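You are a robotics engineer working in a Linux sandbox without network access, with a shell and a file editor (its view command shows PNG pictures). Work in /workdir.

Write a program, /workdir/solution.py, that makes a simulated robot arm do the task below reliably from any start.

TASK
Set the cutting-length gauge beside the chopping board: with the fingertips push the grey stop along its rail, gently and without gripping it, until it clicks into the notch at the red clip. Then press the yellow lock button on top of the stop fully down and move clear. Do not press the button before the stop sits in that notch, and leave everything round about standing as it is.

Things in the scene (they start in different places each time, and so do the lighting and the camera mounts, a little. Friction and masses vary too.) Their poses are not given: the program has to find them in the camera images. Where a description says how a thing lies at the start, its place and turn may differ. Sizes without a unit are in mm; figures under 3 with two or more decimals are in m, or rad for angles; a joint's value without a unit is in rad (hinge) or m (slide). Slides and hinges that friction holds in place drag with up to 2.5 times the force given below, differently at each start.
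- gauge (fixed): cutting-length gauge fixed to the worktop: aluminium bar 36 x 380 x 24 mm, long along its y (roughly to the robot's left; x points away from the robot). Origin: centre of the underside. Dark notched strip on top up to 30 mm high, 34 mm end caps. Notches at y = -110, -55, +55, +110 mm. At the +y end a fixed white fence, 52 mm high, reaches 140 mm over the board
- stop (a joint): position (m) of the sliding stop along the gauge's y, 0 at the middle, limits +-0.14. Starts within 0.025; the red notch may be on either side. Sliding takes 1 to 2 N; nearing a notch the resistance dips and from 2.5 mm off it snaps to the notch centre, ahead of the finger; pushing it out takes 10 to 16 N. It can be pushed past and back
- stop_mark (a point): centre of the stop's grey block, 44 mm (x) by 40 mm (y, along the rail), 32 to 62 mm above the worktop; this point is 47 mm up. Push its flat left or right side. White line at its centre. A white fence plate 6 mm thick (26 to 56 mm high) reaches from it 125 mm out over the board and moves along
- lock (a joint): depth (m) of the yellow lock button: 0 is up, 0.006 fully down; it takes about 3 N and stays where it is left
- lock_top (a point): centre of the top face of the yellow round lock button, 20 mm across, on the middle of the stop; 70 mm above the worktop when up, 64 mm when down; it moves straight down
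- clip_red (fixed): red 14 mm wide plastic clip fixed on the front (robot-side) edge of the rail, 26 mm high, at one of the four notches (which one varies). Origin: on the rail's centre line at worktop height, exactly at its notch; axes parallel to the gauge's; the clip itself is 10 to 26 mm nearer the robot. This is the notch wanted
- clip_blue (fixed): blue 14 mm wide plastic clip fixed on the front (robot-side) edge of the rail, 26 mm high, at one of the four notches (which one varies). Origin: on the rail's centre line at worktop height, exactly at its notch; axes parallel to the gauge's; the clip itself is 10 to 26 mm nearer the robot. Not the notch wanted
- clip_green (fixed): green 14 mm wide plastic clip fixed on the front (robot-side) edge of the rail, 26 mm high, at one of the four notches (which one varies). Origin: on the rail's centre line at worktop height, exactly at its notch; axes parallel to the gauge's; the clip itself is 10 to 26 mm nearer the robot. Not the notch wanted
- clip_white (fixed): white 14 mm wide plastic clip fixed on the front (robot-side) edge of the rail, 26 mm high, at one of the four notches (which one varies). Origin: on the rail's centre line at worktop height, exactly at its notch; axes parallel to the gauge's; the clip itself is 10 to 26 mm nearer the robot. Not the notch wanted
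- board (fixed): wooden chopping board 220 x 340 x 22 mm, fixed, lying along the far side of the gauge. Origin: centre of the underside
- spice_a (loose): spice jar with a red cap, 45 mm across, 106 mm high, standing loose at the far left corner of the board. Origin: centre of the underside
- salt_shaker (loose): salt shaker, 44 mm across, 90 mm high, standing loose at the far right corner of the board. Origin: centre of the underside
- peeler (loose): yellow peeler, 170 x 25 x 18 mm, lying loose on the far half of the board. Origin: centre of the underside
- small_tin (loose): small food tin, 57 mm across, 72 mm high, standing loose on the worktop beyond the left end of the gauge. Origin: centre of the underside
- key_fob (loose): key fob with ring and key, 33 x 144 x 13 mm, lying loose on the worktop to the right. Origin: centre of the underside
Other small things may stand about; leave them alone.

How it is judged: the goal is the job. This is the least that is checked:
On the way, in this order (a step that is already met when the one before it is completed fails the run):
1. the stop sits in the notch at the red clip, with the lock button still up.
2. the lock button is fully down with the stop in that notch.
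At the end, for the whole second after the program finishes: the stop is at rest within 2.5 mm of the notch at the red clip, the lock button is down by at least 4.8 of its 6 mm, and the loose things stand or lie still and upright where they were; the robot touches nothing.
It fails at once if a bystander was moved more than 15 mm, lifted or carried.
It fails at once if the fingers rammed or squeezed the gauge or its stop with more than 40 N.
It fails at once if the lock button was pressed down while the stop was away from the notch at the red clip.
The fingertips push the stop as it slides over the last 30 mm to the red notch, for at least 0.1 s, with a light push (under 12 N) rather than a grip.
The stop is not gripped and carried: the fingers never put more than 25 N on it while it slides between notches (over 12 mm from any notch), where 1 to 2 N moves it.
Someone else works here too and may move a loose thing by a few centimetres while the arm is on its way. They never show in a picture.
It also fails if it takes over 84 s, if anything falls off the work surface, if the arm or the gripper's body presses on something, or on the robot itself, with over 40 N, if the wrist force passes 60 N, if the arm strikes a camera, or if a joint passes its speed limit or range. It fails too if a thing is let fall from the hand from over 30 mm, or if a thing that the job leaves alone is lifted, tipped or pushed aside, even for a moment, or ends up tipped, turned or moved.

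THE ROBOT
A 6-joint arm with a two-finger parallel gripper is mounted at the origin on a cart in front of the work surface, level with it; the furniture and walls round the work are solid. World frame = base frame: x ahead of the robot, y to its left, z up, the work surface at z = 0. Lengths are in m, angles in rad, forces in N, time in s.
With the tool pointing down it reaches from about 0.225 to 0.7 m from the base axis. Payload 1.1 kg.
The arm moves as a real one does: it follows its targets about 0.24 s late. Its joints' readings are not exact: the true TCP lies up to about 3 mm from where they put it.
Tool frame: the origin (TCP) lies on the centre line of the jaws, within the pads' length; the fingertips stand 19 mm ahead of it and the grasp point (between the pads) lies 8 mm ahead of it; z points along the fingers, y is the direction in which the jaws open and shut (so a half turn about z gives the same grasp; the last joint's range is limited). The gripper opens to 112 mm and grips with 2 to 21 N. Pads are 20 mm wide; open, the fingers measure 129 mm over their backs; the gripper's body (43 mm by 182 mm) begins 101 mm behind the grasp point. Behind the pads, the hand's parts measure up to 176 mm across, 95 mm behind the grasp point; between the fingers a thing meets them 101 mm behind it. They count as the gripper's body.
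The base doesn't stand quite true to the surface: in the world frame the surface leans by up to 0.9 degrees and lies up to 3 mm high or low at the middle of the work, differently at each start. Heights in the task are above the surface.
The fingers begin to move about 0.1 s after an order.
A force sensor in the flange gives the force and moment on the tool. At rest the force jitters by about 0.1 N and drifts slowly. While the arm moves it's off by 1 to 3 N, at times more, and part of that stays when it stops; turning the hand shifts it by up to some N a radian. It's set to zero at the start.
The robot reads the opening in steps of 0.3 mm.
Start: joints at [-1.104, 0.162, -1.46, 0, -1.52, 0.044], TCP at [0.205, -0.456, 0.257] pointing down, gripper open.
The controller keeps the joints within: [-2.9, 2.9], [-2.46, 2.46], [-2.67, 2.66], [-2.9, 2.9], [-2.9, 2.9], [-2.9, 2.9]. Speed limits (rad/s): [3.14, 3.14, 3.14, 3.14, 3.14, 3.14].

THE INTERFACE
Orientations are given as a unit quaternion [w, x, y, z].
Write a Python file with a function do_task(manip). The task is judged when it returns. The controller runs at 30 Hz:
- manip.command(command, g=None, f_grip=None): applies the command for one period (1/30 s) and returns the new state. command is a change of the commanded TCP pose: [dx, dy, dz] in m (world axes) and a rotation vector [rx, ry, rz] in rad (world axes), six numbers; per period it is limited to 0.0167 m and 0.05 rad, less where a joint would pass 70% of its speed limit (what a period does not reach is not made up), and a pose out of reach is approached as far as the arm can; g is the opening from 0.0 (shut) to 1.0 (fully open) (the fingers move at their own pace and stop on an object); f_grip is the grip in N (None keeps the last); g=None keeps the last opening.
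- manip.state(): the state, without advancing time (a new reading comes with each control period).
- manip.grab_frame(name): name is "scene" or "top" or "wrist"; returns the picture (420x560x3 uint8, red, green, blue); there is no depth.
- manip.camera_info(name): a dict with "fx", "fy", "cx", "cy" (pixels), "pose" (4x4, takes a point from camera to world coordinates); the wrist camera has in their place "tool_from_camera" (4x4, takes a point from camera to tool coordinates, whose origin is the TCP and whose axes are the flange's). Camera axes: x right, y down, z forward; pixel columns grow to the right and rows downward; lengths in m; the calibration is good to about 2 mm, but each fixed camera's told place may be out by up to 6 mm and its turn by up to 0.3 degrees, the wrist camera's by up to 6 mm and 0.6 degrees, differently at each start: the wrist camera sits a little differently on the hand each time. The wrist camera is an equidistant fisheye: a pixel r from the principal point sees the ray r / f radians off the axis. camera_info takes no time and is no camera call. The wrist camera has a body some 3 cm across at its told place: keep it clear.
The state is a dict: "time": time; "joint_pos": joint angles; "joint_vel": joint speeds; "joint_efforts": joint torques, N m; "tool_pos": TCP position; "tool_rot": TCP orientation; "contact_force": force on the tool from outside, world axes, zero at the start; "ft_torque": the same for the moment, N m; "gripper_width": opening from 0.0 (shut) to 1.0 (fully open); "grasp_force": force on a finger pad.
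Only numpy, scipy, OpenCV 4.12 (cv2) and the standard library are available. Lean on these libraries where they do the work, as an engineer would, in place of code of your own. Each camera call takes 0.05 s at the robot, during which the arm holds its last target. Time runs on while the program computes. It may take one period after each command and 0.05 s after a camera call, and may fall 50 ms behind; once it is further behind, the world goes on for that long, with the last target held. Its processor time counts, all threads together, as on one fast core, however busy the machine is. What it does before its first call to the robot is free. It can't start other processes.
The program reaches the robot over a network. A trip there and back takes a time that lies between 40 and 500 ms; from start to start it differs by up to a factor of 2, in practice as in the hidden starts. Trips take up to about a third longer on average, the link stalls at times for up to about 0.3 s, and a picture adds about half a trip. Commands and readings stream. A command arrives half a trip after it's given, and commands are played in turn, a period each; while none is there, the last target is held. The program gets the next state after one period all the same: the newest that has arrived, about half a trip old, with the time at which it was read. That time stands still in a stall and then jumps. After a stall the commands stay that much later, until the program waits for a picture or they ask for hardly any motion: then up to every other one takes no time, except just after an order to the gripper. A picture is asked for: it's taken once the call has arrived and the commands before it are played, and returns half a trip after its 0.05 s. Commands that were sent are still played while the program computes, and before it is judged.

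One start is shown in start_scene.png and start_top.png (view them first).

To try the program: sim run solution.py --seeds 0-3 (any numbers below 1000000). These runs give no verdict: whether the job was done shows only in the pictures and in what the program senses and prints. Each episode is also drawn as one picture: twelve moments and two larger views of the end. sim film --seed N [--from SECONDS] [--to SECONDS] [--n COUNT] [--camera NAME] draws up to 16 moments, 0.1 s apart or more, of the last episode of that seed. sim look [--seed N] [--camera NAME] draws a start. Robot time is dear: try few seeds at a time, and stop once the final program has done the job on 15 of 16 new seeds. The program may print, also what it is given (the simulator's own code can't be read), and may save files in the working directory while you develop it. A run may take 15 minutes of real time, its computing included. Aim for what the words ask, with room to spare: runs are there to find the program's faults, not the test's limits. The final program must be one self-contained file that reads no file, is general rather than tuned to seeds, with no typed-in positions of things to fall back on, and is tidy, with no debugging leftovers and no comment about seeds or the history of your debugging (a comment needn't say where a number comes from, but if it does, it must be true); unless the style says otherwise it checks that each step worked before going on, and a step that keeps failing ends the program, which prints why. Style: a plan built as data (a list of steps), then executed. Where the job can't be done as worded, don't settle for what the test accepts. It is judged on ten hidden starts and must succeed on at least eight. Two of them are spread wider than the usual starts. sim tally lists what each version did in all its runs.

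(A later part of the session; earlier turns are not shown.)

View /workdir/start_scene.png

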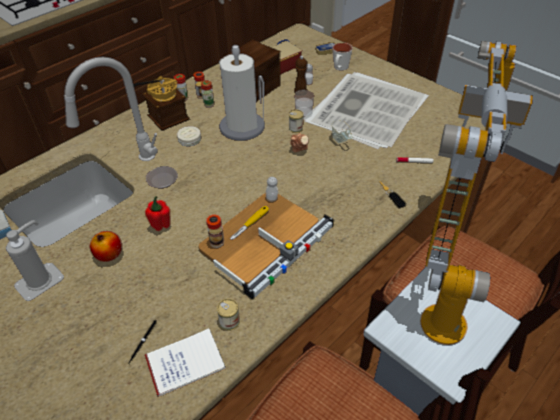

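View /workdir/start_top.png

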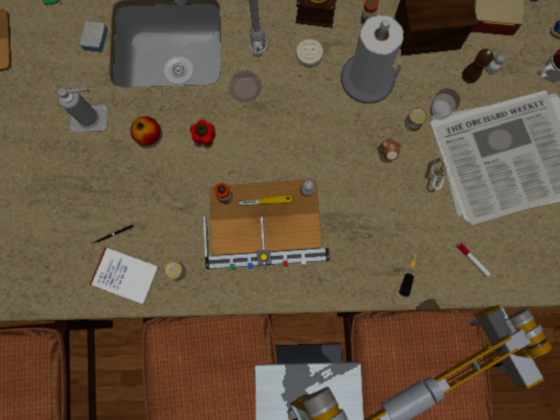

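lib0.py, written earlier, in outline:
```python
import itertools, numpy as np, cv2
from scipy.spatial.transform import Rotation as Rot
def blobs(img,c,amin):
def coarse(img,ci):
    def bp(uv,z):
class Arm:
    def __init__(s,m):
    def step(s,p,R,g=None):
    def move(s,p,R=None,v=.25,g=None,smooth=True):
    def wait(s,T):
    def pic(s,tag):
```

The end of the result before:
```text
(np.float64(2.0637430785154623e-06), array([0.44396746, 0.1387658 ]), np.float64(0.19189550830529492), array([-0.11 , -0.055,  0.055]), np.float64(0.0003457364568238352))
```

```bash
cd /workdir; sim run ex1.py --seeds 1; cat > show.py <<'E'
import pickle,sys,cv2,numpy as np
d=pickle.load(open(sys.argv[1],'rb')); ims=[]
for p in d['pics']:
    im=p[1][...,::-1].copy(); cv2.putText(im,p[0],(5,20),0,.7,(0,0,255),2); ims.append(im)
if len(sys.argv)>2: ims=[ims[i] for i in eval(sys.argv[2])]
while len(ims)%3: ims.append(ims[0]*0)
cv2.imwrite('m.png',np.vstack([np.hstack(ims[i:i+3]) for i in range(0,len(ims),3)]))
E
python3 show.py d/ex1.pkl '[1,2,3,4,5,6,7,8,9,13,17,18]'
```

View /workdir/m.png

```text
seed 1: ran (48.89 s)
  peaks (forces smoothed over 0.04 s; joint_speed as a share of its limit): {'wrist_N': 19.09, 'joint_speed': 0.37}
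  printed:
    0.0014365733808321321 [0.444 0.139] 0.19189550830529492 [-0.11  -0.055  0.055] 0.0003457364568238352
    open 0.69 err [0.027 0.015 0.01 ] [-0.    -0.003  0.002] [ 0.041  0.167 -0.024]
    v0 5.58 err [ 1.015 -1.104  3.002] [-0.108 -0.266  0.157] [1.327 5.449 0.489]
    v1 7.38 err [ 1.041 -1.077  3.031] [-0.104 -0.271  0.16 ] [1.743 5.883 0.51 ]
    v2 9.23 err [ 0.876 -1.192  2.998] [-0.116 -0.236  0.152] [1.456 5.544 0.192]
    v3 11.48 err [ 1.016 -1.036  3.016] [-0.105 -0.268  0.164] [1.877 6.05  0.088]
    v4 14.62 err [ 1.031 -1.185  2.99 ] [ 0.211 -0.193  0.148] [-3.255  8.754 -0.252]
    v5 19.53 err [ 1.02  -1.088  2.996] [-0.287  0.002  0.151] [ 1.122 -0.069  0.018]
    v6 22.65 err [ 1.041 -1.116  3.027] [-0.105 -0.27   0.163] [ 1.553  6.03  -0.016]
    v7 25.01 err [ 1.01  -1.064  3.002] [-0.095 -0.263  0.149] [1.729 5.757 0.541]
    v8 34.0 err [ 0.138 -0.877  3.106] [-0.077 -0.193  0.143] [-2.184 10.023  3.35 ]
    p0 35.28 err [ 0.658 -1.067  2.653] [-0.109 -0.222  0.158] [-1.841  9.872  3.286]
    p1 36.61 err [ 0.71  -1.01   2.637] [-0.115 -0.222  0.175] [-2.027 10.284  1.531]
    p2 37.9 err [ 0.79  -1.289  2.66 ] [-0.119 -0.222  0.145] [-1.249  9.905 -0.905]
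    p3 39.18 err [ 0.788 -1.209  2.703] [-0.111 -0.23   0.147] [-0.685  9.977 -3.134]
    p4 40.51 err [ 1.042 -1.032  3.124] [-0.103 -0.273  0.162] [-1.126 10.106 -3.302]
    p5 41.79 err [ 1.048 -0.99   3.098] [-0.104 -0.271  0.168] [-1.342 10.249 -1.705]
    p6 43.08 err [ 2.751 -1.936  4.221] [-0.129 -0.498  0.104] [ 1.226  6.119 -0.16 ]
    p7 44.38 err [ 0.537 -1.589  2.682] [-0.118 -0.178  0.109] [1.713 5.96  0.137]
    v9 47.43 err [ 1.021 -1.031  3.   ] [-0.101 -0.264  0.16 ] [2.041 5.814 0.226]
seed 1 drawn, picture: /workdir/pics/film_2_1.png
1 run
```

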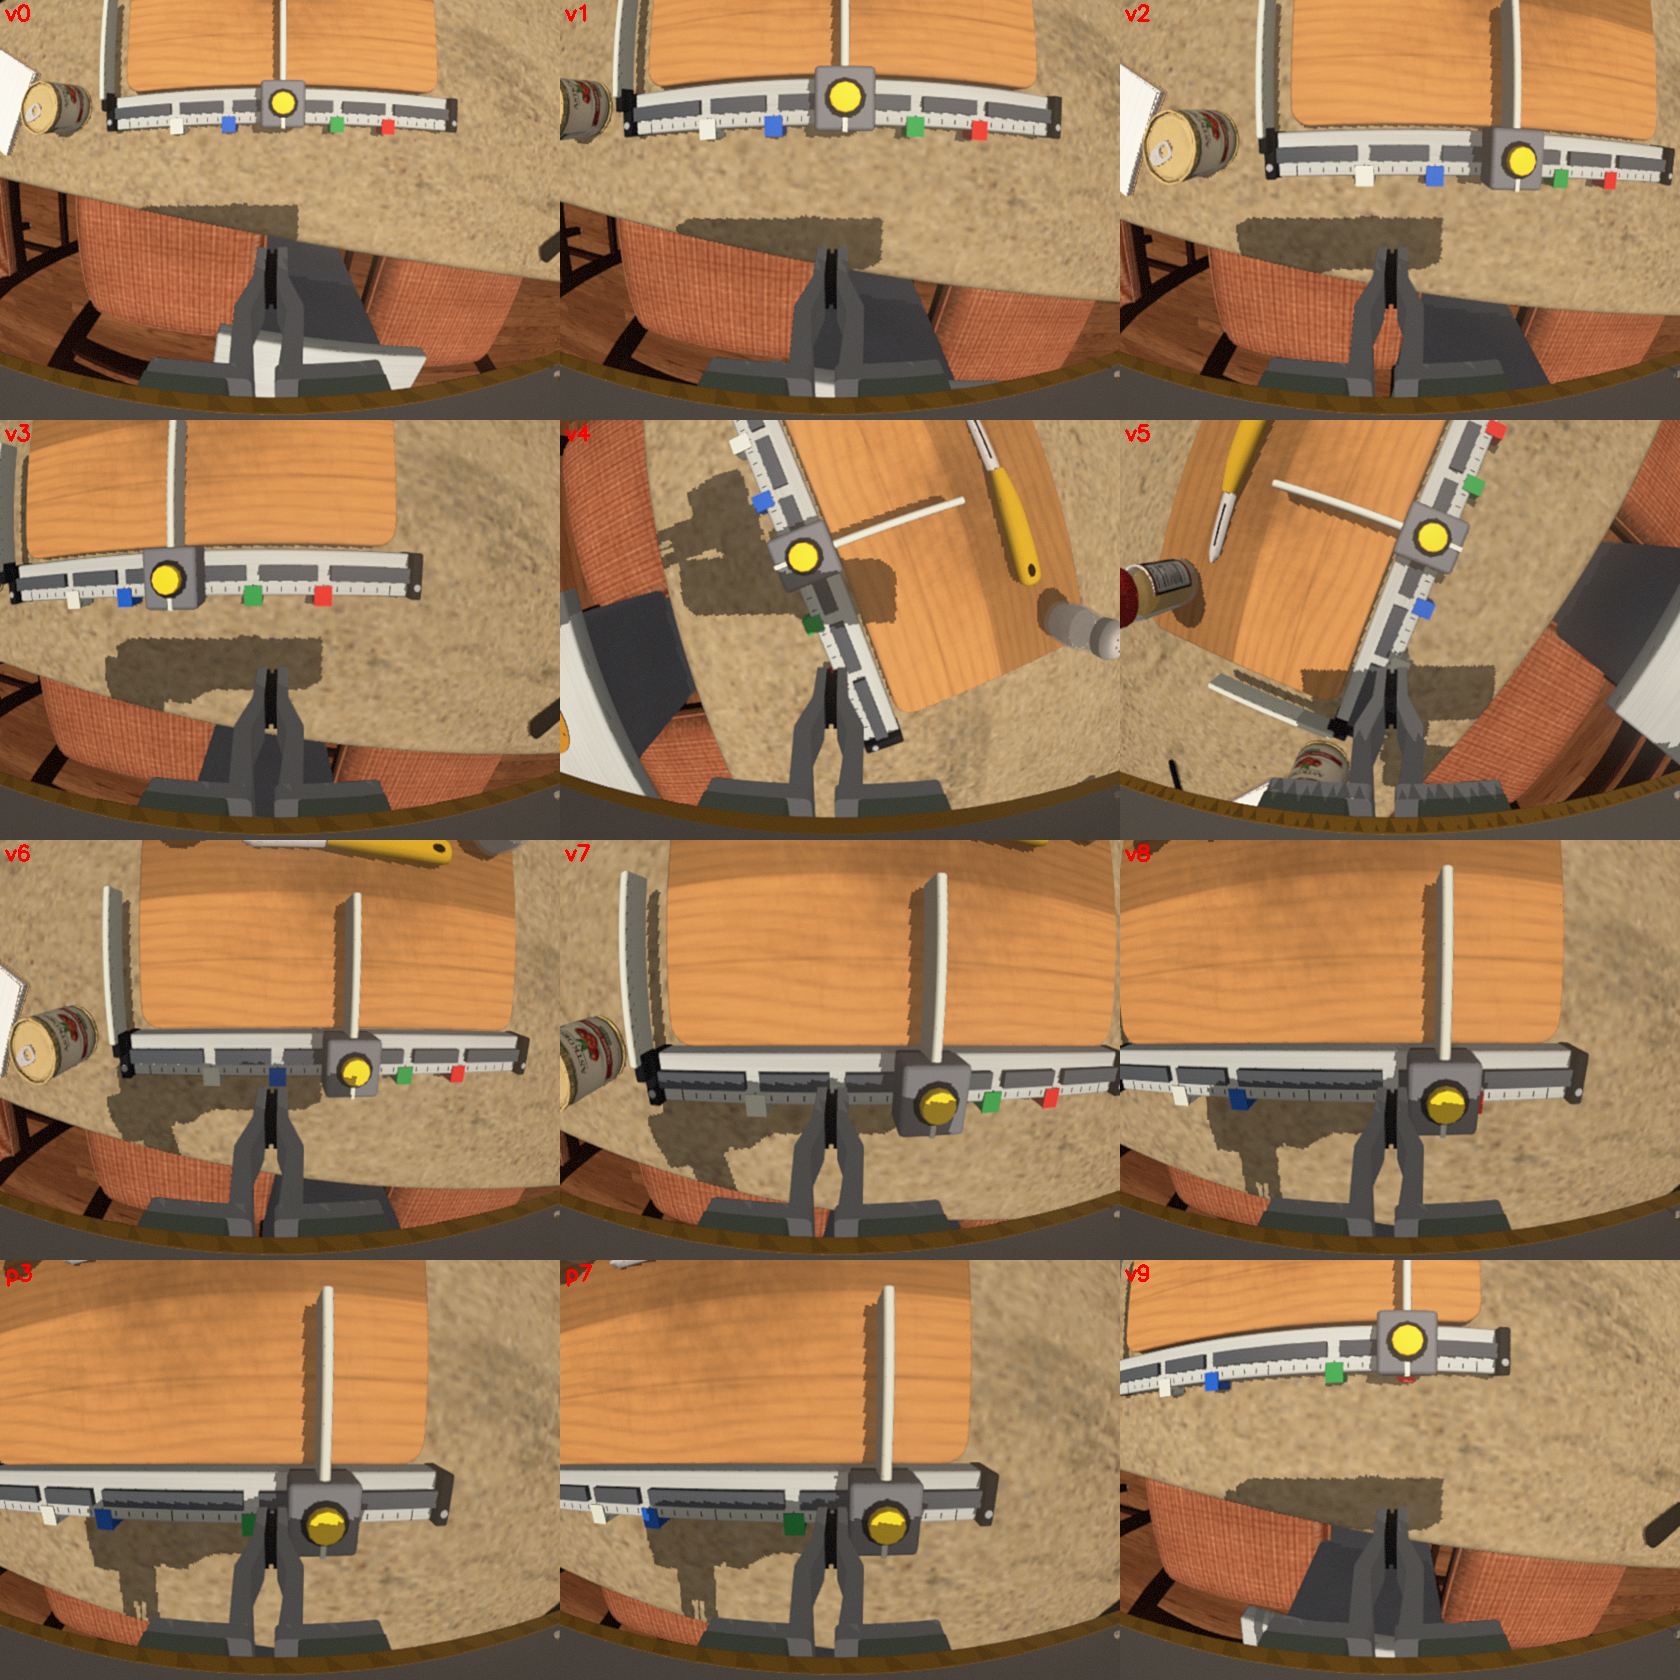

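```bash
cd /workdir; python3 -c "import matplotlib; print(matplotlib.__version__)"; cat > pl.py <<'E'
import pickle,sys,numpy as np
from scipy.spatial.transform import Rotation as Rot
import matplotlib; matplotlib.use('Agg'); import matplotlib.pyplot as plt
d=pickle.load(open(sys.argv[1],'rb')); o,yaw=d['co'][:2]; R=Rot.from_euler('z',yaw).as_matrix()
t=np.array([s['time'] for p,s in d['log']]); c=(np.array([p for p,s in d['log']])-np.r_[o,0])@R
P=(np.array([s['tool_pos'] for p,s in d['log']])-np.r_[o,0])@R; F=np.array([s['contact_force'] for p,s in d['log']])@R
k=(t>float(sys.argv[2]))&(t<float(sys.argv[3]))
f,a=plt.subplots(4,1,figsize=(16,13),sharex=True)
a[0].plot(t[k],F[k],'.-');a[0].legend('xyz');a[1].plot(t[k],P[k,1]*1e3,t[k],c[k,1]*1e3);a[2].plot(t[k],(P-c)[k]*1e3);a[3].plot(t[k],P[k,2]*1e3,t[k],c[k,2]*1e3)
for x in a:x.grid()
plt.tight_layout();plt.savefig('m.png')
E
python3 pl.py d/ex1.pkl 24 46
```

View /workdir/m.png

```text
Traceback (most recent call last):
  File "<string>", line 1, in <module>
    import matplotlib; print(matplotlib.__version__)
    ^^^^^^^^^^^^^^^^^
ModuleNotFoundError: No module named 'matplotlib'
Traceback (most recent call last):
  File "/workdir/pl.py", line 3, in <module>
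    import matplotlib; matplotlib.use('Agg'); import matplotlib.pyplot as plt
    ^^^^^^^^^^^^^^^^^
ModuleNotFoundError: No module named 'matplotlib'
```

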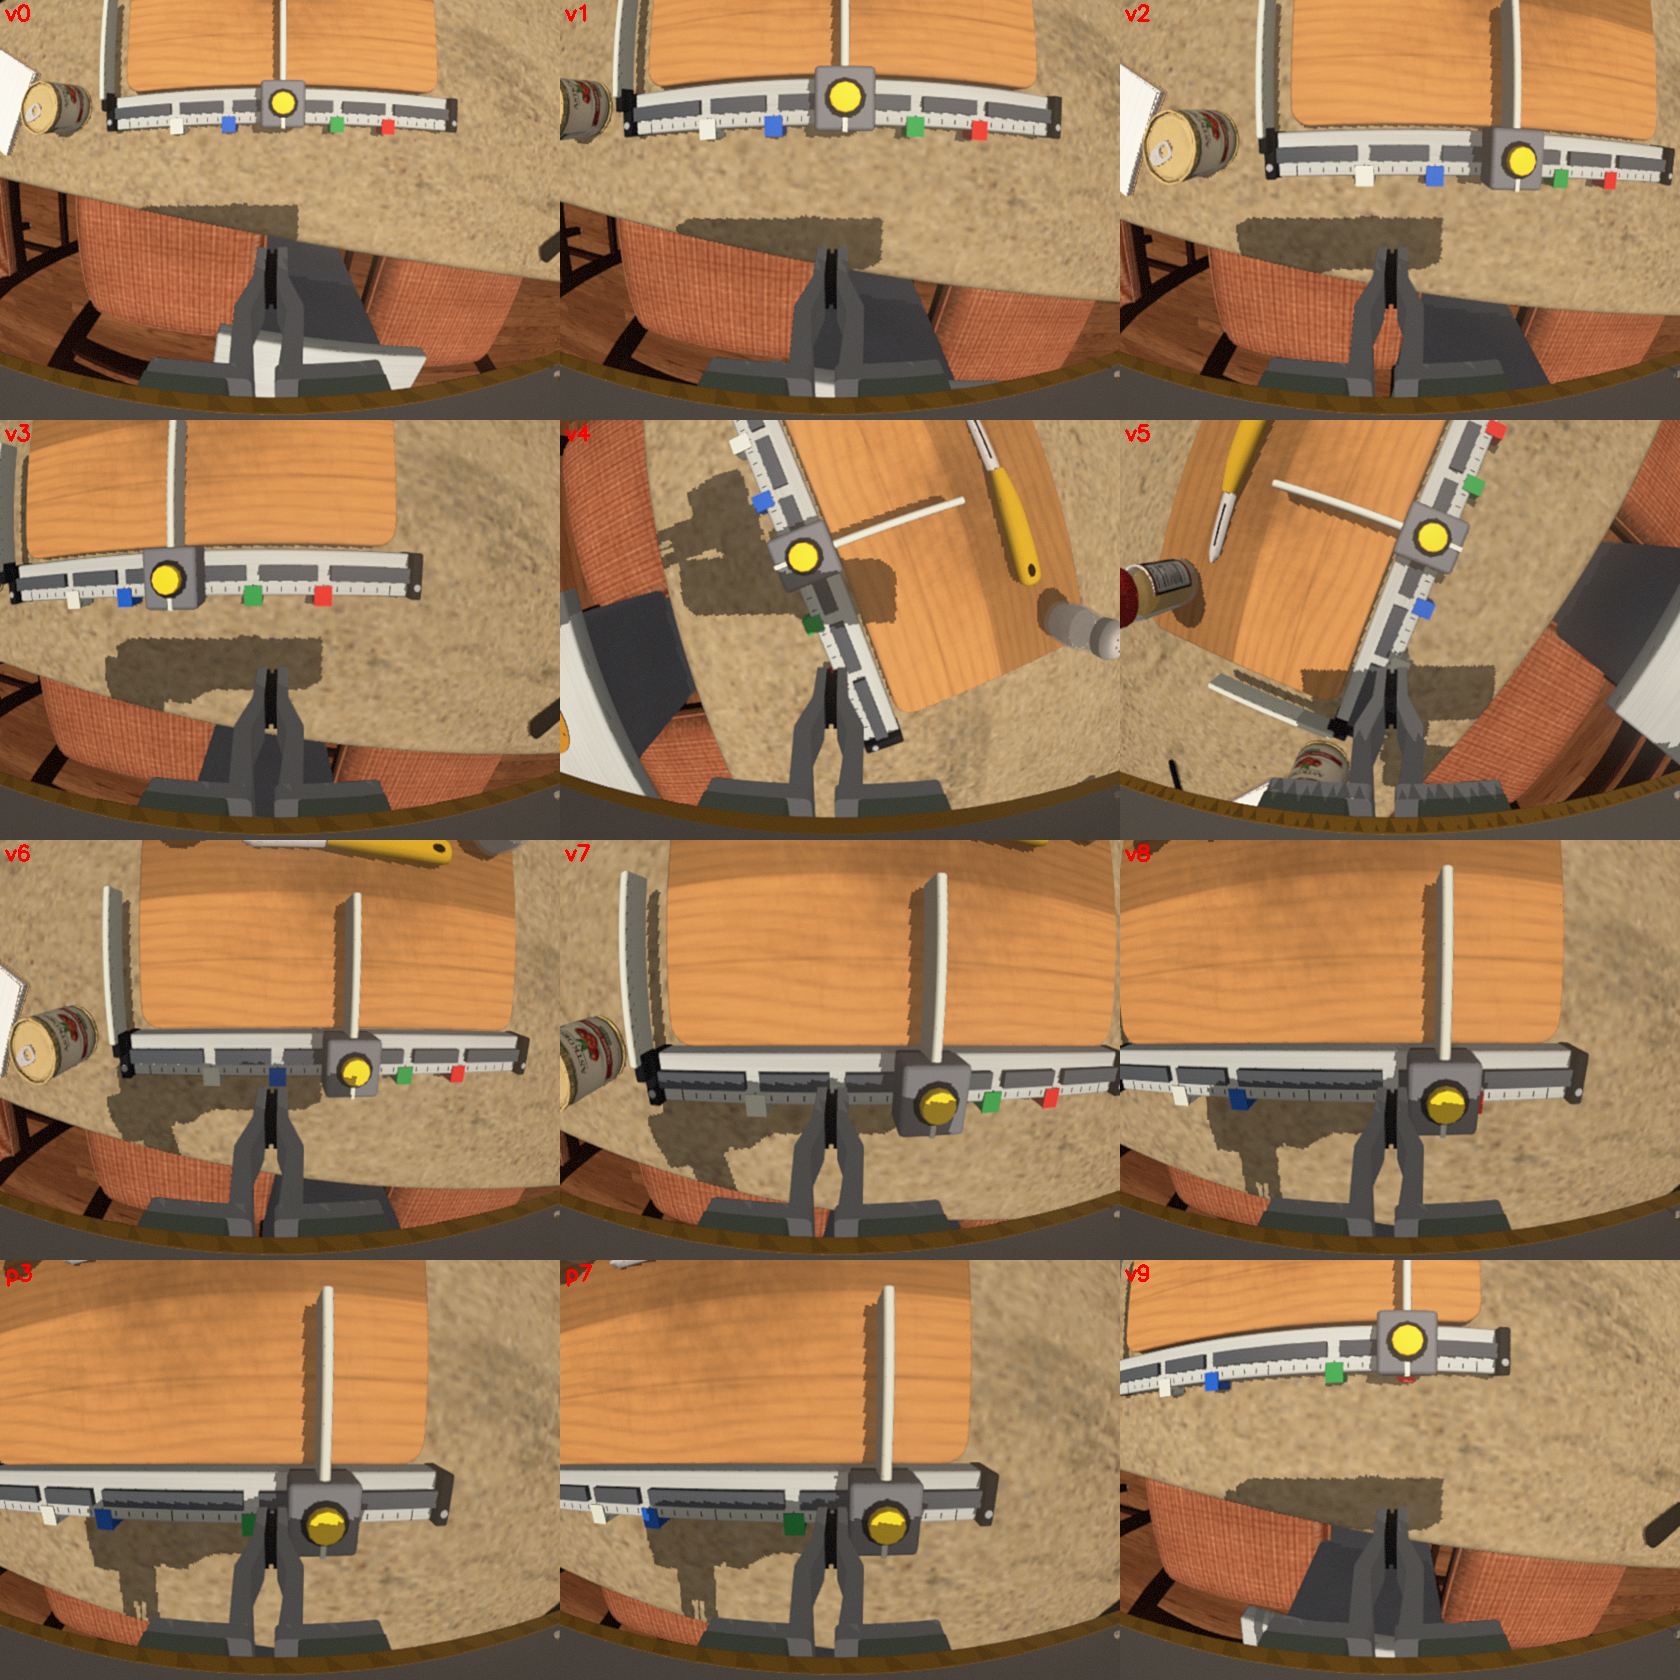

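```bash
cd /workdir; cat > pl.py <<'E'
import pickle,sys,numpy as np,cv2
from scipy.spatial.transform import Rotation as Rot
def panel(t,Y,name,W=1500,H=260):
    im=np.full((H,W,3),255,np.uint8); Y=Y.reshape(len(t),-1); lo,hi=Y.min(),Y.max()+1e-9
    X=lambda v:50+(v-t[0])/(t[-1]-t[0])*(W-60); Z=lambda v:H-15-(v-lo)/(hi-lo)*(H-25)
    st=min(s for s in(.1,.2,.5,1,2,5,10,20,50,100) if (hi-lo)/s<11)
    for v in np.arange(np.ceil(lo/st)*st,hi,st):
        cv2.line(im,(50,int(Z(v))),(W,int(Z(v))),(225,)*3); cv2.putText(im,'%g'%round(v,2),(2,int(Z(v))+4),0,.4,(0,0,0))
    for v in np.arange(np.ceil(t[0]),t[-1]):
        cv2.line(im,(int(X(v)),0),(int(X(v)),H),(225,)*3); cv2.putText(im,'%g'%v,(int(X(v)),H-2),0,.4,(0,0,0))
    for y,c in zip(Y.T,[(0,0,255),(0,150,0),(255,0,0)]): cv2.polylines(im,[np.c_[X(t),Z(y)].astype(np.int32)],False,c,1,cv2.LINE_AA)
    cv2.putText(im,name,(60,20),0,.6,(0,0,0)); return im
if __name__=='__main__':
    d=pickle.load(open(sys.argv[1],'rb')); o,yaw=d['co'][:2]; R=Rot.from_euler('z',yaw).as_matrix(); o=np.r_[o[:2],0]
    t=np.array([s['time'] for p,s in d['log']]); c=(np.array([p for p,s in d['log']])-o)@R
    P=(np.array([s['tool_pos'] for p,s in d['log']])-o)@R; F=np.array([s['contact_force'] for p,s in d['log']])@R
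    k=(t>float(sys.argv[2]))&(t<float(sys.argv[3])); t=t[k]
    cv2.imwrite('m.png',np.vstack([panel(t,F[k]-F[k][:8].mean(0),'F xyz',H=420),panel(t,np.c_[P[k,1],c[k,1]]*1e3,'y'),panel(t,(P-c)[k]*1e3,'P-c'),panel(t,np.c_[P[k,2],c[k,2]]*1e3,'z')]))
E
python3 pl.py d/ex1.pkl 24.5 45
```

View /workdir/m.png

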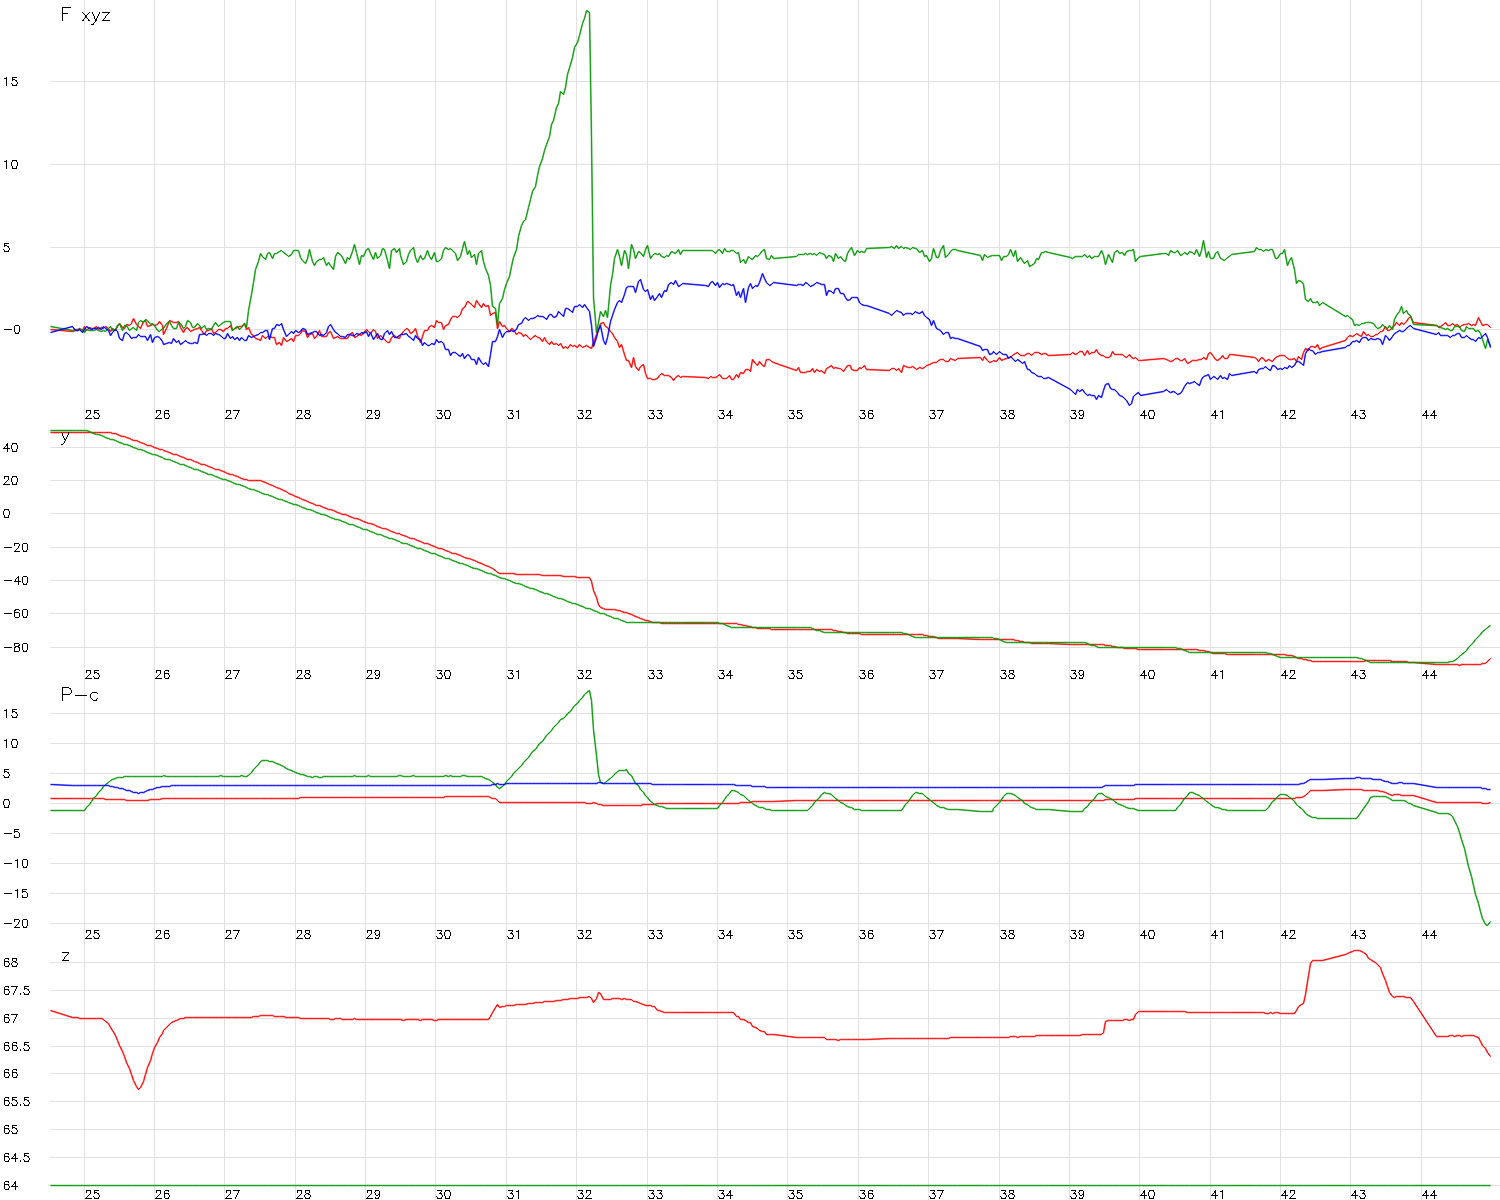

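```bash
cd /workdir; python3 -c "
import pickle,cv2,numpy as np
from lib0 import *
d=pickle.load(open('d/ex1.pkl','rb')); P={p[0]:p[1] for p in d['pics']}
r=lambda im:cv2.resize(im[...,::-1],None,fx=5,fy=5,interpolation=cv2.INTER_NEAREST)
cv2.imwrite('m.png',np.vstack([r(P['v1'][60:150,130:450]),r(P['v9'][45:135,20:340]),r(P['p7'][205:295,70:390])]))
np.set_printoptions(linewidth=250)
h=cv2.cvtColor(P['v1'],cv2.COLOR_RGB2HSV)
print(h[127,200:230].T);print(h[127,340:370].T);print(h[130,405:432].T);print(h[97,262:308].T)
h=cv2.cvtColor(P['p7'],cv2.COLOR_RGB2HSV);print(h[240:292,328].T)
"
```

View /workdir/m.png

```text
[[ 17  17  17  11 114 110 110 110 110 110 110 110 110 110 111 110 110 110 111 110 111 111 113 116 116 120   9  16  17  17]
 [ 87  91 104  60  97 168 173 171 170 170 167 166 169 169 165 164 168 167 162 170 166 163 141 100  92  79  44  94  97  96]
 [100 106 128 127 158 210 215 213 213 214 211 213 214 213 215 214 212 212 214 213 216 194 139  99  97  87  99 147 174 181]]
[[ 19  23  38  44  42  46  55  60  62  62  61  61  61  62  61  62  62  61  61  62  62  63  63  60  50  22  16  17  16  18]
 [ 86  82  77  90  81  95 110 122 132 130 132 128 130 130 130 130 125 128 128 130 131 132 134 125  89  70  75  60  61  55]
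 [110  99  86  82  79  86 121 163 180 183 180 182 180 181 179 182 181 178 181 178 179 181 181 171 134 110 112 110 109 115]]
[[  6   7   5   5   6   4   4   2   2   2   2   2   2   2   2   2   2   2   2   2   2   2   3  11  28  19  20]
 [135 132 127 129 136 115 148 189 191 189 189 189 193 191 191 190 194 192 189 194 193 188 140  54  21  30  34]
 [108 110 110 109 107 109 140 220 243 241 240 239 238 239 238 239 237 238 238 238 239 238 213 157 147 159 159]]
[[ 12  14  14  15  14  16  13  21  23  27  27  28  28  28  28  28  28  28  28  28  28  28  28  28  28  28  28  28  28  28  28  28  28  28  28  28  28  27  23  21  17  14  14  13  10   9]
 [ 25  19  22  66  62  70  78 165 196 190 189 185 184 184 187 185 184 185 181 184 183 181 184 180 178 182 184 178 182 178 184 179 178 183 176 179 180 192 193 134  67  62  66  43  26  21]
 [156 151 126  93  78  77  75 141 236 253 251 249 249 249 249 249 249 248 249 249 249 249 249 249 249 249 248 249 249 249 248 249 249 249 250 249 252 254 225 126  76  82  85 107 146 159]]
[[ 25  11  14  17  17  17  21  22  23  22  23  24  27  28  27  27  27  27  27  27  27  27  27  24  23  23  23  23  23  23  22  22  23  22  23  23  23  23  23  23  22  23  23  23  22  14   4  20  17  21  18  20]
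 [ 65  67  60  69  37  81 142 188 199 194 201 206 199 194 204 204 204 199 203 203 206 203 208 206 202 192 200 201 196 206 200 200 202 206 209 206 204 197 215 206 199 207 204 211 171  69  27  29  23  23  17  20]
 [ 51  53  55  52  48  57  88 121 133 137 147 186 240 247 245 245 245 246 244 245 245 247 247 230 165 141 145 146 146 145 148 145 145 147 143 146 145 146 142 146 147 144 146 139 116  78  75  78  78  77  74  75]]
```

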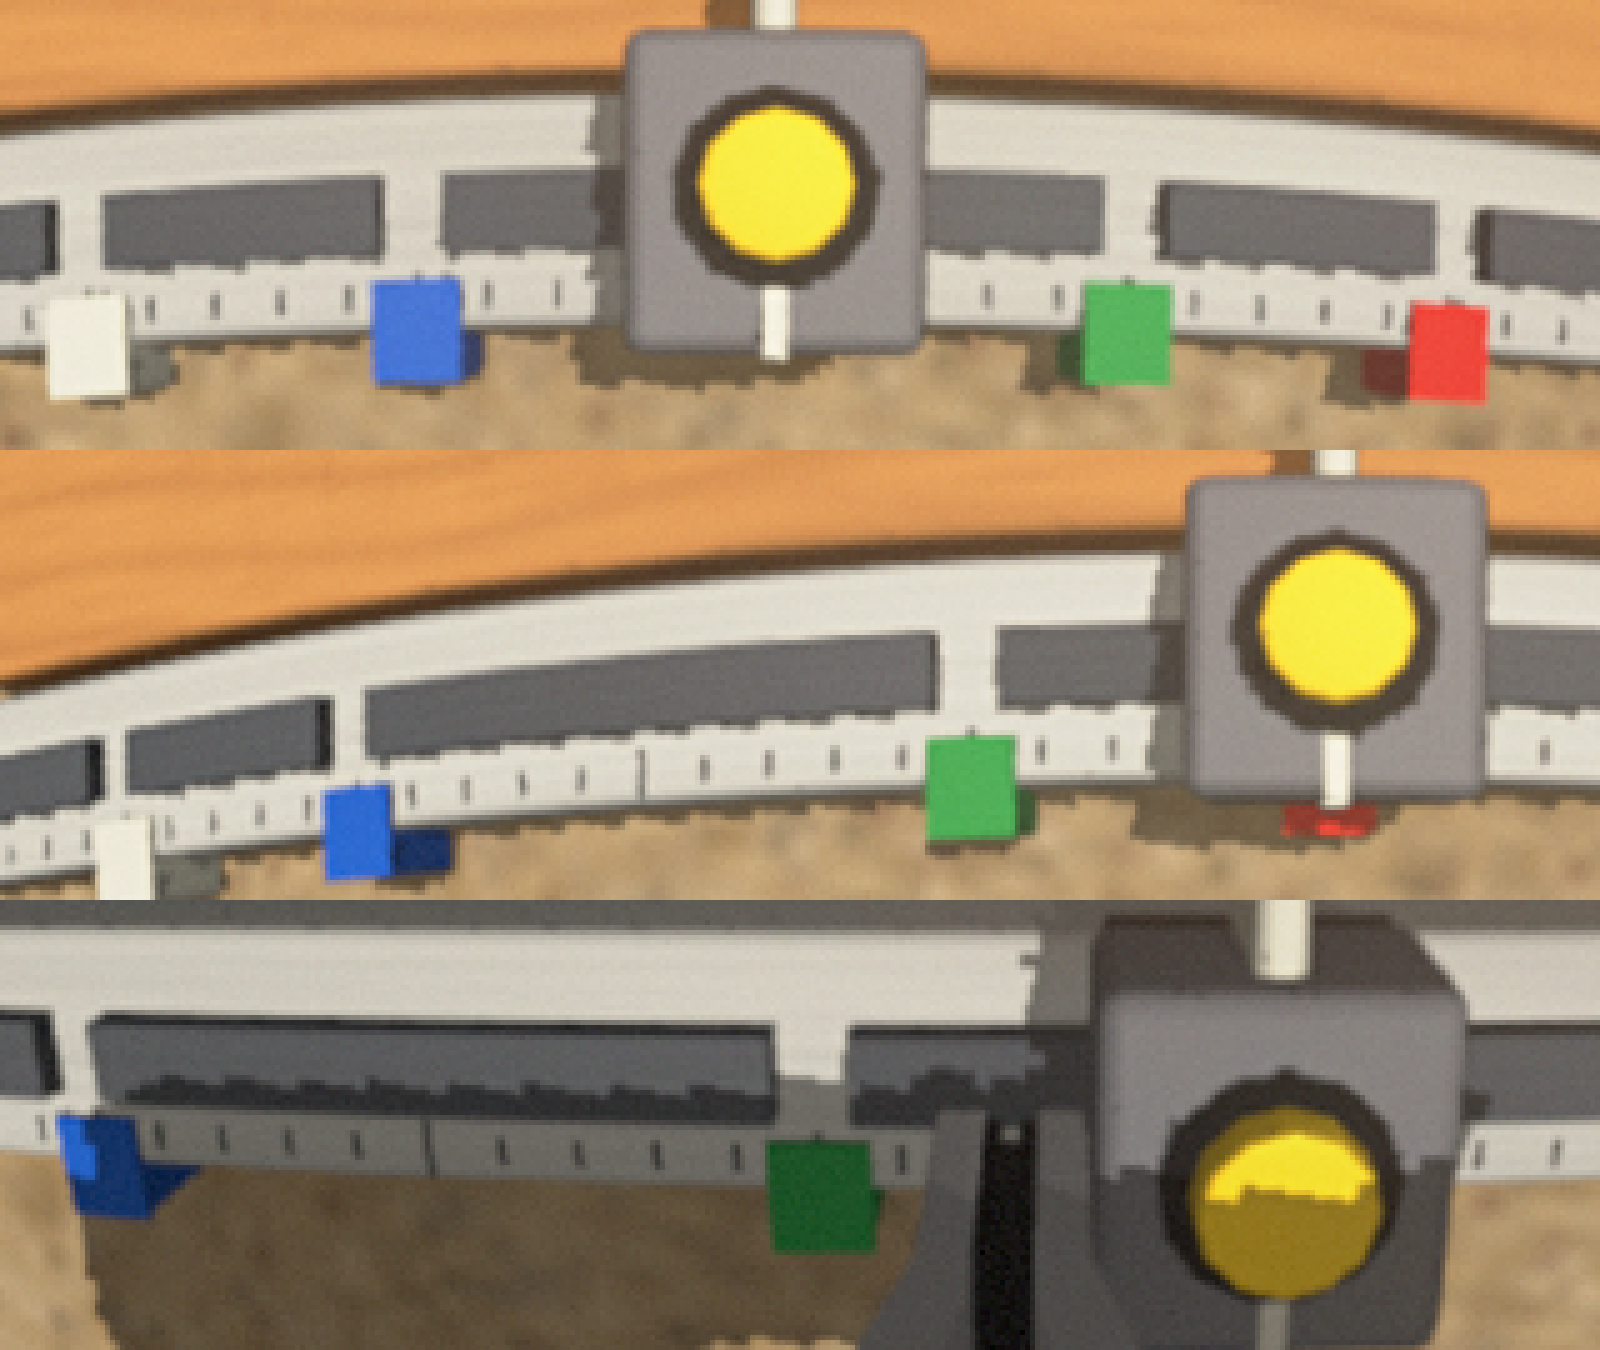

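```bash
cd /workdir; cat > solution.py <<'E'
"""Slide the gauge's stop into the notch at the red clip, then press its lock button.

The top camera finds the gauge roughly. A few wrist-camera views then give the gauge's
pose and the wrist camera's mount together. The shut fingers push the stop along the rail
and press the button, and each of the two is checked in a fresh picture.

Units are m, rad, N and s. Gauge frame: x away from the robot, y along the rail, z up.
"""
import itertools
from collections import deque, namedtuple

import cv2
import numpy as np
from scipy.optimize import least_squares
from scipy.spatial.transform import Rotation

# The gauge
NOTCHES = (-0.110, -0.055, 0.055, 0.110)
CLIP_COLOURS = ("red", "green", "blue")
CLIP_X, CLIP_TOP = -0.018, 0.026
CLIP_SIZE = np.array([0.016, 0.014])
STOP_HALF_WIDTH = 0.020
BUTTON_DIAMETER = 0.020
BUTTON_UP, BUTTON_DOWN = 0.070, 0.064
BUTTON_MID = (BUTTON_UP + BUTTON_DOWN) / 2

# The hand
RATE = 30
TIP_LENGTH = 0.019
TIP_HALF_WIDTH = 0.0085
PUSH_REACH = STOP_HALF_WIDTH + TIP_HALF_WIDTH   # from the TCP to the centre of the pushed stop

# Heights of the TCP above the worktop
TRAVEL_Z = 0.110
PUSH_Z = 0.045 + TIP_LENGTH
CLEAR_Z = 0.180

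# Speeds
TRAVEL_SPEED, TURN_SPEED = 0.25, 1.0
LOWER_SPEED, PUSH_SPEED, SEAT_SPEED, PRESS_SPEED = 0.030, 0.020, 0.010, 0.006

# Forces
BUMP_FORCE = 8.0        # something is in the way of the descending fingers
JAM_FORCE = 27.0        # more than any notch holds
BOTTOM_FORCE = 13.0     # more than the button takes while it still moves

# Tolerances and margins
SIDE_CLEARANCE = 0.010
LOOK_AGAIN_BEFORE = 0.010
SEAT_OVERTRAVEL = 0.001
SEATED_WITHIN = 0.0018
LOCKED_WITHIN = 0.0012

# Colour classes: OpenCV hue, its half range, least saturation
COLOURS = {"red": (0, 7, 115), "green": (66, 20, 80), "blue": (110, 10, 115),
           "yellow": (29, 10, 145)}

# Survey views: the wrist camera's y and z in the gauge frame, and the hand's turn
SURVEY_VIEWS = ((-0.03, 0.30, 0.8), (0.0, 0.34, 0.0), (0.03, 0.30, -0.8), (0.0, 0.26, 0.0))


class StepFailed(Exception):
    """A step did not have its effect; the message says why."""


# ---------------------------------------------------------------- geometry

def pose(position, rotation):
    matrix = np.eye(4)
    matrix[:3, :3] = rotation.as_matrix()
    matrix[:3, 3] = position
    return matrix


def nudge(matrix, change):
    """The pose moved by a shift and a rotation vector, both along its own axes."""
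    return matrix @ pose(change[:3], Rotation.from_rotvec(change[3:6]))


def transform(matrix, points):
    return np.asarray(points) @ matrix[:3, :3].T + matrix[:3, 3]


def tool_pose(state):
    return pose(state["tool_pos"], Rotation.from_quat(state["tool_rot"], scalar_first=True))


def camera_matrix(info):
    return np.array([[info["fx"], 0, info["cx"]], [0, info["fy"], info["cy"]], [0, 0, 1.0]])


# ---------------------------------------------------------------- vision

View = namedtuple("View", "image tool")
Patch = namedtuple("Patch", "centre spread")


def colour_mask(image, colour):
    hue, saturation, value = cv2.split(cv2.cvtColor(image, cv2.COLOR_RGB2HSV))
    centre, half_range, least_saturation = COLOURS[colour]
    hue_error = np.abs((hue.astype(int) - centre + 90) % 180 - 90)
    mask = (hue_error <= half_range) & (saturation >= least_saturation) & (value >= 35)
    return mask.astype(np.uint8)


class Gauge:
    """The gauge's pose in the world, each clip's notch and the stop's place on the rail."""

    def __init__(self, frame, notches, stop):
        self.frame, self.notches, self.stop = frame, notches, stop

    @property
    def target(self):
        return self.notches["red"]

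    def landmark(self, colour):
        """Centre of a clip's top face, or of the raised button, in the gauge frame."""
        if colour == "yellow":
            return np.array([0.0, self.stop, BUTTON_MID])
        return np.array([CLIP_X, self.notches[colour], CLIP_TOP])

    def hand_pose(self, x, y, z, turn=0.0):
        """World pose of the hand pointing down, with its TCP at a point of the gauge frame."""
        return self.frame @ pose([x, y, z], Rotation.from_euler("xz", [np.pi, turn]))


def small_spots(image, info, colour, height):
    """World (x, y) of clip- or button-sized spots in a fixed camera's picture."""
    camera = np.asarray(info["pose"])
    _, _, stats, centres = cv2.connectedComponentsWithStats(colour_mask(image, colour))
    spots = []
    for area, centre in zip(stats[1:, cv2.CC_STAT_AREA], centres[1:]):
        ray = camera[:3, :3] @ np.linalg.solve(camera_matrix(info), [*centre, 1.0])
        depth = (height - camera[2, 3]) / ray[2]
        if depth > 0 and 0.008 < np.sqrt(area) * depth / info["fx"] < 0.030:
            spots.append((camera[:3, 3] + depth * ray)[:2])
    return spots


def find_gauge(image, info):
    """The gauge that best explains a yellow spot with a red, a green and a blue one in line."""
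    clip_spots = [small_spots(image, info, colour, CLIP_TOP) for colour in CLIP_COLOURS]
    best, least_error = None, 0.012
    for button in small_spots(image, info, "yellow", BUTTON_MID):
        near = [[s for s in spots if np.linalg.norm(s - button) < 0.16] for spots in clip_spots]
        for clips, notches in itertools.product(itertools.product(*near),
                                                itertools.permutations(NOTCHES, 3)):
            clips, notches = np.array(clips), np.array(notches)
            along = (notches - notches.mean()) @ clips
            if along[1] <= 0:
                continue
            yaw = np.arctan2(-along[0], along[1])
            turn = Rotation.from_euler("z", yaw)
            axes = turn.as_matrix()[:2, :2]
            origins = clips - np.c_[np.full(3, CLIP_X), notches] @ axes.T
            origin = origins.mean(axis=0)
            off_rail, stop = (button - origin) @ axes
            error = np.hypot(np.linalg.norm(origins - origin), off_rail)
            if error < least_error:
                least_error = error
                best = Gauge(pose([*origin, 0.0], turn), dict(zip(CLIP_COLOURS, notches)), stop)
    return best


class WristCamera:
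    CELL = 0.0004   # size of a pixel in a rectified patch

    def __init__(self, info):
        self.matrix = camera_matrix(info)
        self.told_mount = np.asarray(info["tool_from_camera"])
        self.mount = self.told_mount

    def project(self, camera_from_gauge, points):
        points = transform(camera_from_gauge, points).reshape(-1, 1, 3)
        pixels, _ = cv2.fisheye.projectPoints(points, np.zeros(3), np.zeros(3),
                                              self.matrix, np.zeros(4))
        return pixels.reshape(-1, 2)

    def from_gauge(self, view, gauge):
        return np.linalg.inv(view.tool @ self.mount) @ gauge.frame

    def find(self, view, gauge, colour, guess, reach=0.040):
        """A clip's top face or the button, looked for in the level plane through `guess`.

        Returns its centre and covariance in the gauge frame, or None unless it is seen whole.
        """
        offsets = np.arange(-reach, reach, self.CELL)
        x, y = np.meshgrid(guess[0] + offsets, guess[1] + offsets, indexing="ij")
        grid = np.dstack([x, y, np.full_like(x, guess[2])])
        lookup = self.project(self.from_gauge(view, gauge), grid).reshape(*x.shape, 2)
        rectified = cv2.remap(view.image, lookup.astype(np.float32), None, cv2.INTER_LINEAR)
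        height, width = view.image.shape[:2]
        outside = np.any((lookup < 2) | (lookup > [width - 3, height - 3]), axis=2)

        if colour == "yellow":
            size, shape = np.full(2, BUTTON_DIAMETER), cv2.MORPH_ELLIPSE
            expected_area = np.pi / 4 * size.prod()
        else:
            size, shape = CLIP_SIZE, cv2.MORPH_RECT
            expected_area = size.prod()
        # Opening with most of the shape drops specks and a clip's narrow side face.
        rows, columns = (0.7 * size / self.CELL).astype(int) | 1
        mask = cv2.morphologyEx(colour_mask(rectified, colour), cv2.MORPH_CLOSE, np.ones((3, 3)))
        mask = cv2.morphologyEx(mask, cv2.MORPH_OPEN,
                                cv2.getStructuringElement(shape, (columns, rows)))
        count, labels = cv2.connectedComponents(mask)
        patches = []
        for blob in (labels == label for label in range(1, count)):
            cut = blob[[0, -1]].any() or blob[:, [0, -1]].any() or outside[blob].any()
            if not cut and 0.7 < blob.sum() * self.CELL ** 2 / expected_area < 1.5:
                patches.append(Patch(grid[blob].mean(axis=0), np.cov(grid[blob][:, :2].T)))
        return min(patches, key=lambda p: np.linalg.norm(p.centre - guess), default=None)

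    def fit(self, views, rough):
        """Refine the gauge and this camera's mount together from the clips and the button."""
        self.mount = self.told_mount
        sightings = []
        for view, colour in itertools.product(views, COLOURS):
            patch = self.find(view, rough, colour, rough.landmark(colour))
            if patch is not None:
                pixel = self.project(self.from_gauge(view, rough), patch.centre)[0]
                sightings.append((view, colour, pixel))
        seen = [colour for _, colour, _ in sightings]
        if min(map(seen.count, COLOURS)) < 2 or len(seen) < 2.5 * len(views):
            raise StepFailed("the wrist camera saw too little of the clips and the button")

        # Unknowns: gauge shift and turn, mount shift and turn, stop shift; their likely sizes.
        likely = np.array([0.02, 0.02, 0.003, 0.008, 0.008, 0.05,
                           0.003, 0.003, 0.003, 0.005, 0.005, 0.005, 0.02])

        def adopt(change):
            self.mount = nudge(self.told_mount, change[6:12])
            return Gauge(nudge(rough.frame, change[:6]), rough.notches, rough.stop + change[12])

        def pixel_errors(gauge):
            return np.concatenate([
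                self.project(self.from_gauge(view, gauge), gauge.landmark(colour))[0] - pixel
                for view, colour, pixel in sightings])

        result = least_squares(lambda c: np.r_[pixel_errors(adopt(c)) / 0.5, c / likely],
                               np.zeros(len(likely)), x_scale=likely, loss="soft_l1", f_scale=2.0)
        gauge = adopt(result.x)
        misfit = np.abs(pixel_errors(gauge)).mean()
        if misfit > 1.5:
            raise StepFailed(f"the wrist views disagree by {misfit:.1f} pixels")
        print("fit", len(seen), misfit, np.round(result.x * 1e3, 1), np.round(pixel_errors(gauge), 1))  #DBG
        return gauge
E
cat > t1.py <<'E'
import pickle,time
from solution import *
np.set_printoptions(precision=2,suppress=True,linewidth=200)
d=pickle.load(open('d/ex1.pkl','rb')); V={p[0]:View(p[1],tool_pose(p[2])) for p in d['pics']}
t=time.time(); g0=find_gauge(d['top'],d['ci']['top']); print(time.time()-t,g0.frame,g0.notches,g0.stop)
for vs in (['v0','v1','v2','v3','v4','v5'],['v0','v1','v4','v5']):
    c=WristCamera(d['ci']['wrist']); t=time.time(); g=c.fit([V[k] for k in vs],g0); print(time.time()-t)
    for k,v in V.items():
        if k=='open': continue
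        P=(np.linalg.inv(g.frame)@v.tool)[:3,3]
        y=g.stop if k[0]=='v' and int(k[1])<8 else (g.target if k=='v9' else P[1]-.028)
        p=c.find(v,g,'yellow',np.array([0,y,BUTTON_MID]))
        C=(np.linalg.inv(g.frame)@v.tool@c.mount)[:3,3]; r=(p.centre-C); tan=np.hypot(*r[:2])/-r[2]; u=r[:2]/np.hypot(*r[:2]); w=np.array([-u[1],u[0]])
        a,b=4*np.sqrt(u@p.spread@u),4*np.sqrt(w@p.spread@w)
        print(k,P*1e3,p.centre*1e3,'reach %.1f'%((P[1]-p.centre[1])*1e3),'tan %.2f len %.1f wid %.1f h %.1f'%(tan,a*1e3,b*1e3,(a-b)/tan*1e3))
E
python3 t1.py
```

```text
0.06595730781555176 [[ 0.98 -0.2   0.    0.44]
 [ 0.2   0.98  0.    0.14]
 [ 0.    0.    1.    0.  ]
 [ 0.    0.    0.    1.  ]] {'red': np.float64(-0.11), 'green': np.float64(-0.055), 'blue': np.float64(0.055)} -6.850871807582791e-05
fit 22 0.2780449872344826 [ 5.7 -9.3  0.6 -1.5 14.  -2.6  2.1 -3.3 -0.2  2.3  6.4 -2.2  0.5] [-0.2 -0.  -0.   0.2  0.3 -0.   0.1  0.7 -0.3 -0.2 -0.1 -0.4  0.1 -0.3  0.   0.5  0.2  0.1  0.6  0.2  1.1  0.1  0.1  0.3 -0.9  0.  -0.5  0.3 -0.1  0.3  0.2  0.3 -0.  -0.4  0.2 -0.2  0.3 -0.6 -0.2
 -0.4 -0.2 -0.5 -0.3 -0.1]
0.7917797565460205
v0 [-98.     7.53 201.08] [ 0.69  0.44 67.  ] reach 7.1 tan 0.07 len 20.6 wid 20.6 h 0.8
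v1 [-96.85   7.68 121.12] [ 0.37  0.42 67.  ] reach 7.3 tan 0.09 len 20.3 wid 20.0 h 3.4
v2 [-56.83  87.49 121.77] [ 0.21  0.45 67.  ] reach 87.0 tan 0.41 len 21.9 wid 20.5 h 3.5
v3 [-57.08 -72.38 121.54] [ 0.17  0.52 67.  ] reach -72.9 tan 0.37 len 22.1 wid 20.9 h 3.3
v4 [ -7.24 -72.68 132.21] [-0.34  0.14 67.  ] reach -72.8 tan 0.10 len 20.8 wid 20.3 h 4.2
v5 [ -6.81  87.42 132.47] [-0.26  0.41 67.  ] reach 87.0 tan 0.09 len 20.3 wid 20.3 h 0.4
v6 [ -6.73  57.75 122.45] [-0.58  0.38 67.  ] reach 57.4 tan 0.43 len 22.1 wid 20.6 h 3.5
v7 [-5.97 57.89 66.43] [-0.74  0.65 67.  ] reach 57.2 tan 0.59 len 22.6 wid 20.6 h 3.5
v8 [ -7.09 -57.11  66.35] [ -0.28 -85.28  67.  ] reach 28.2 tan 0.49 len 22.4 wid 20.8 h 3.2
p0 [ -6.62 -60.39  65.89] [ -0.23 -88.57  67.  ] reach 28.2 tan 0.50 len 22.2 wid 20.7 h 3.1
p1 [ -6.57 -63.35  65.87] [ -0.2  -91.47  67.  ] reach 28.1 tan 0.50 len 22.4 wid 20.7 h 3.5
p2 [ -6.55 -66.63  65.89] [ -0.25 -94.8   67.  ] reach 28.2 tan 0.50 len 22.5 wid 20.7 h 3.5
p3 [ -6.55 -69.56  65.93] [ -0.24 -97.71  67.  ] reach 28.2 tan 0.50 len 22.5 wid 20.7 h 3.6
p4 [ -6.28 -72.43  66.35] [  -0.21 -100.52   67.  ] reach 28.1 tan 0.49 len 22.4 wid 20.6 h 3.7
p5 [ -6.27 -75.39  66.32] [  -0.19 -103.5    67.  ] reach 28.1 tan 0.49 len 22.4 wid 20.7 h 3.5
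p6 [ -4.8  -79.65  67.46] [  -0.22 -107.87   67.  ] reach 28.2 tan 0.50 len 22.4 wid 20.7 h 3.4
p7 [ -6.9  -81.88  65.89] [  -0.23 -110.58   67.  ] reach 28.7 tan 0.50 len 22.3 wid 20.6 h 3.4
v9 [-107.15 -102.25  120.78] [   0.88 -110.92   67.  ] reach 8.7 tan 0.14 len 20.3 wid 20.1 h 1.4
fit 14 0.16384381822298927 [ 5.8 -9.1  1.1  0.4 12.2 -6.4  2.3 -3.7  0.2  1.7  4.2  1.1  0.4] [ 0.   0.   0.1  0.2  0.1 -0.   0.1  0.8 -0.  -0.1  0.  -0.3 -0.3 -0.1 -0.   0.7  0.  -0.1  0.  -0.3  0.2 -0.1  0.  -0.4 -0.1 -0.1 -0.1 -0. ]
0.5086443424224854
v0 [-97.75   7.38 200.76] [ 0.71  0.44 67.  ] reach 6.9 tan 0.07 len 20.6 wid 20.5 h 1.6
v1 [-96.74   7.37 120.8 ] [ 0.4   0.34 67.  ] reach 7.0 tan 0.09 len 20.2 wid 19.9 h 3.5
v2 [-57.02  87.33 121.22] [ 0.23  0.93 67.  ] reach 86.4 tan 0.41 len 21.6 wid 20.4 h 3.0
v3 [-56.67 -72.54 121.3 ] [ 0.79  0.24 67.  ] reach -72.8 tan 0.37 len 22.0 wid 20.8 h 3.0
v4 [ -6.81 -72.63 131.88] [-0.17  0.31 67.  ] reach -72.9 tan 0.11 len 20.5 wid 20.4 h 0.9
v5 [ -6.98  87.46 131.83] [-0.01  0.35 67.  ] reach 87.1 tan 0.09 len 20.2 wid 20.0 h 1.9
v6 [ -6.81  57.78 121.87] [-0.22  0.84 67.  ] reach 56.9 tan 0.43 len 22.0 wid 20.4 h 3.7
v7 [-6.15 57.81 65.85] [-0.32  1.12 67.  ] reach 56.7 tan 0.59 len 22.6 wid 20.3 h 3.7
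v8 [ -6.84 -57.19  65.99] [  0.56 -84.96  67.  ] reach 27.8 tan 0.49 len 22.3 wid 20.7 h 3.2
p0 [ -6.36 -60.47  65.54] [  0.59 -88.22  67.  ] reach 27.7 tan 0.50 len 22.3 wid 20.5 h 3.5
p1 [ -6.29 -63.43  65.53] [  0.57 -91.2   67.  ] reach 27.8 tan 0.50 len 22.3 wid 20.7 h 3.2
p2 [ -6.26 -66.71  65.55] [  0.56 -94.49  67.  ] reach 27.8 tan 0.50 len 22.3 wid 20.6 h 3.3
p3 [ -6.25 -69.64  65.6 ] [  0.61 -97.41  67.  ] reach 27.8 tan 0.50 len 22.3 wid 20.6 h 3.4
p4 [ -5.96 -72.51  66.02] [   0.6  -100.22   67.  ] reach 27.7 tan 0.50 len 22.3 wid 20.6 h 3.5
p5 [ -5.95 -75.47  66.  ] [   0.67 -103.23   67.  ] reach 27.8 tan 0.50 len 22.2 wid 20.6 h 3.3
p6 [ -4.46 -79.72  67.14] [   0.71 -107.62   67.  ] reach 27.9 tan 0.50 len 22.3 wid 20.4 h 3.7
p7 [ -6.55 -81.96  65.58] [   0.68 -110.35   67.  ] reach 28.4 tan 0.50 len 22.2 wid 20.5 h 3.3
v9 [-106.63 -102.6   120.69] [   1.34 -111.02   67.  ] reach 8.4 tan 0.14 len 20.2 wid 20.1 h 0.8
```

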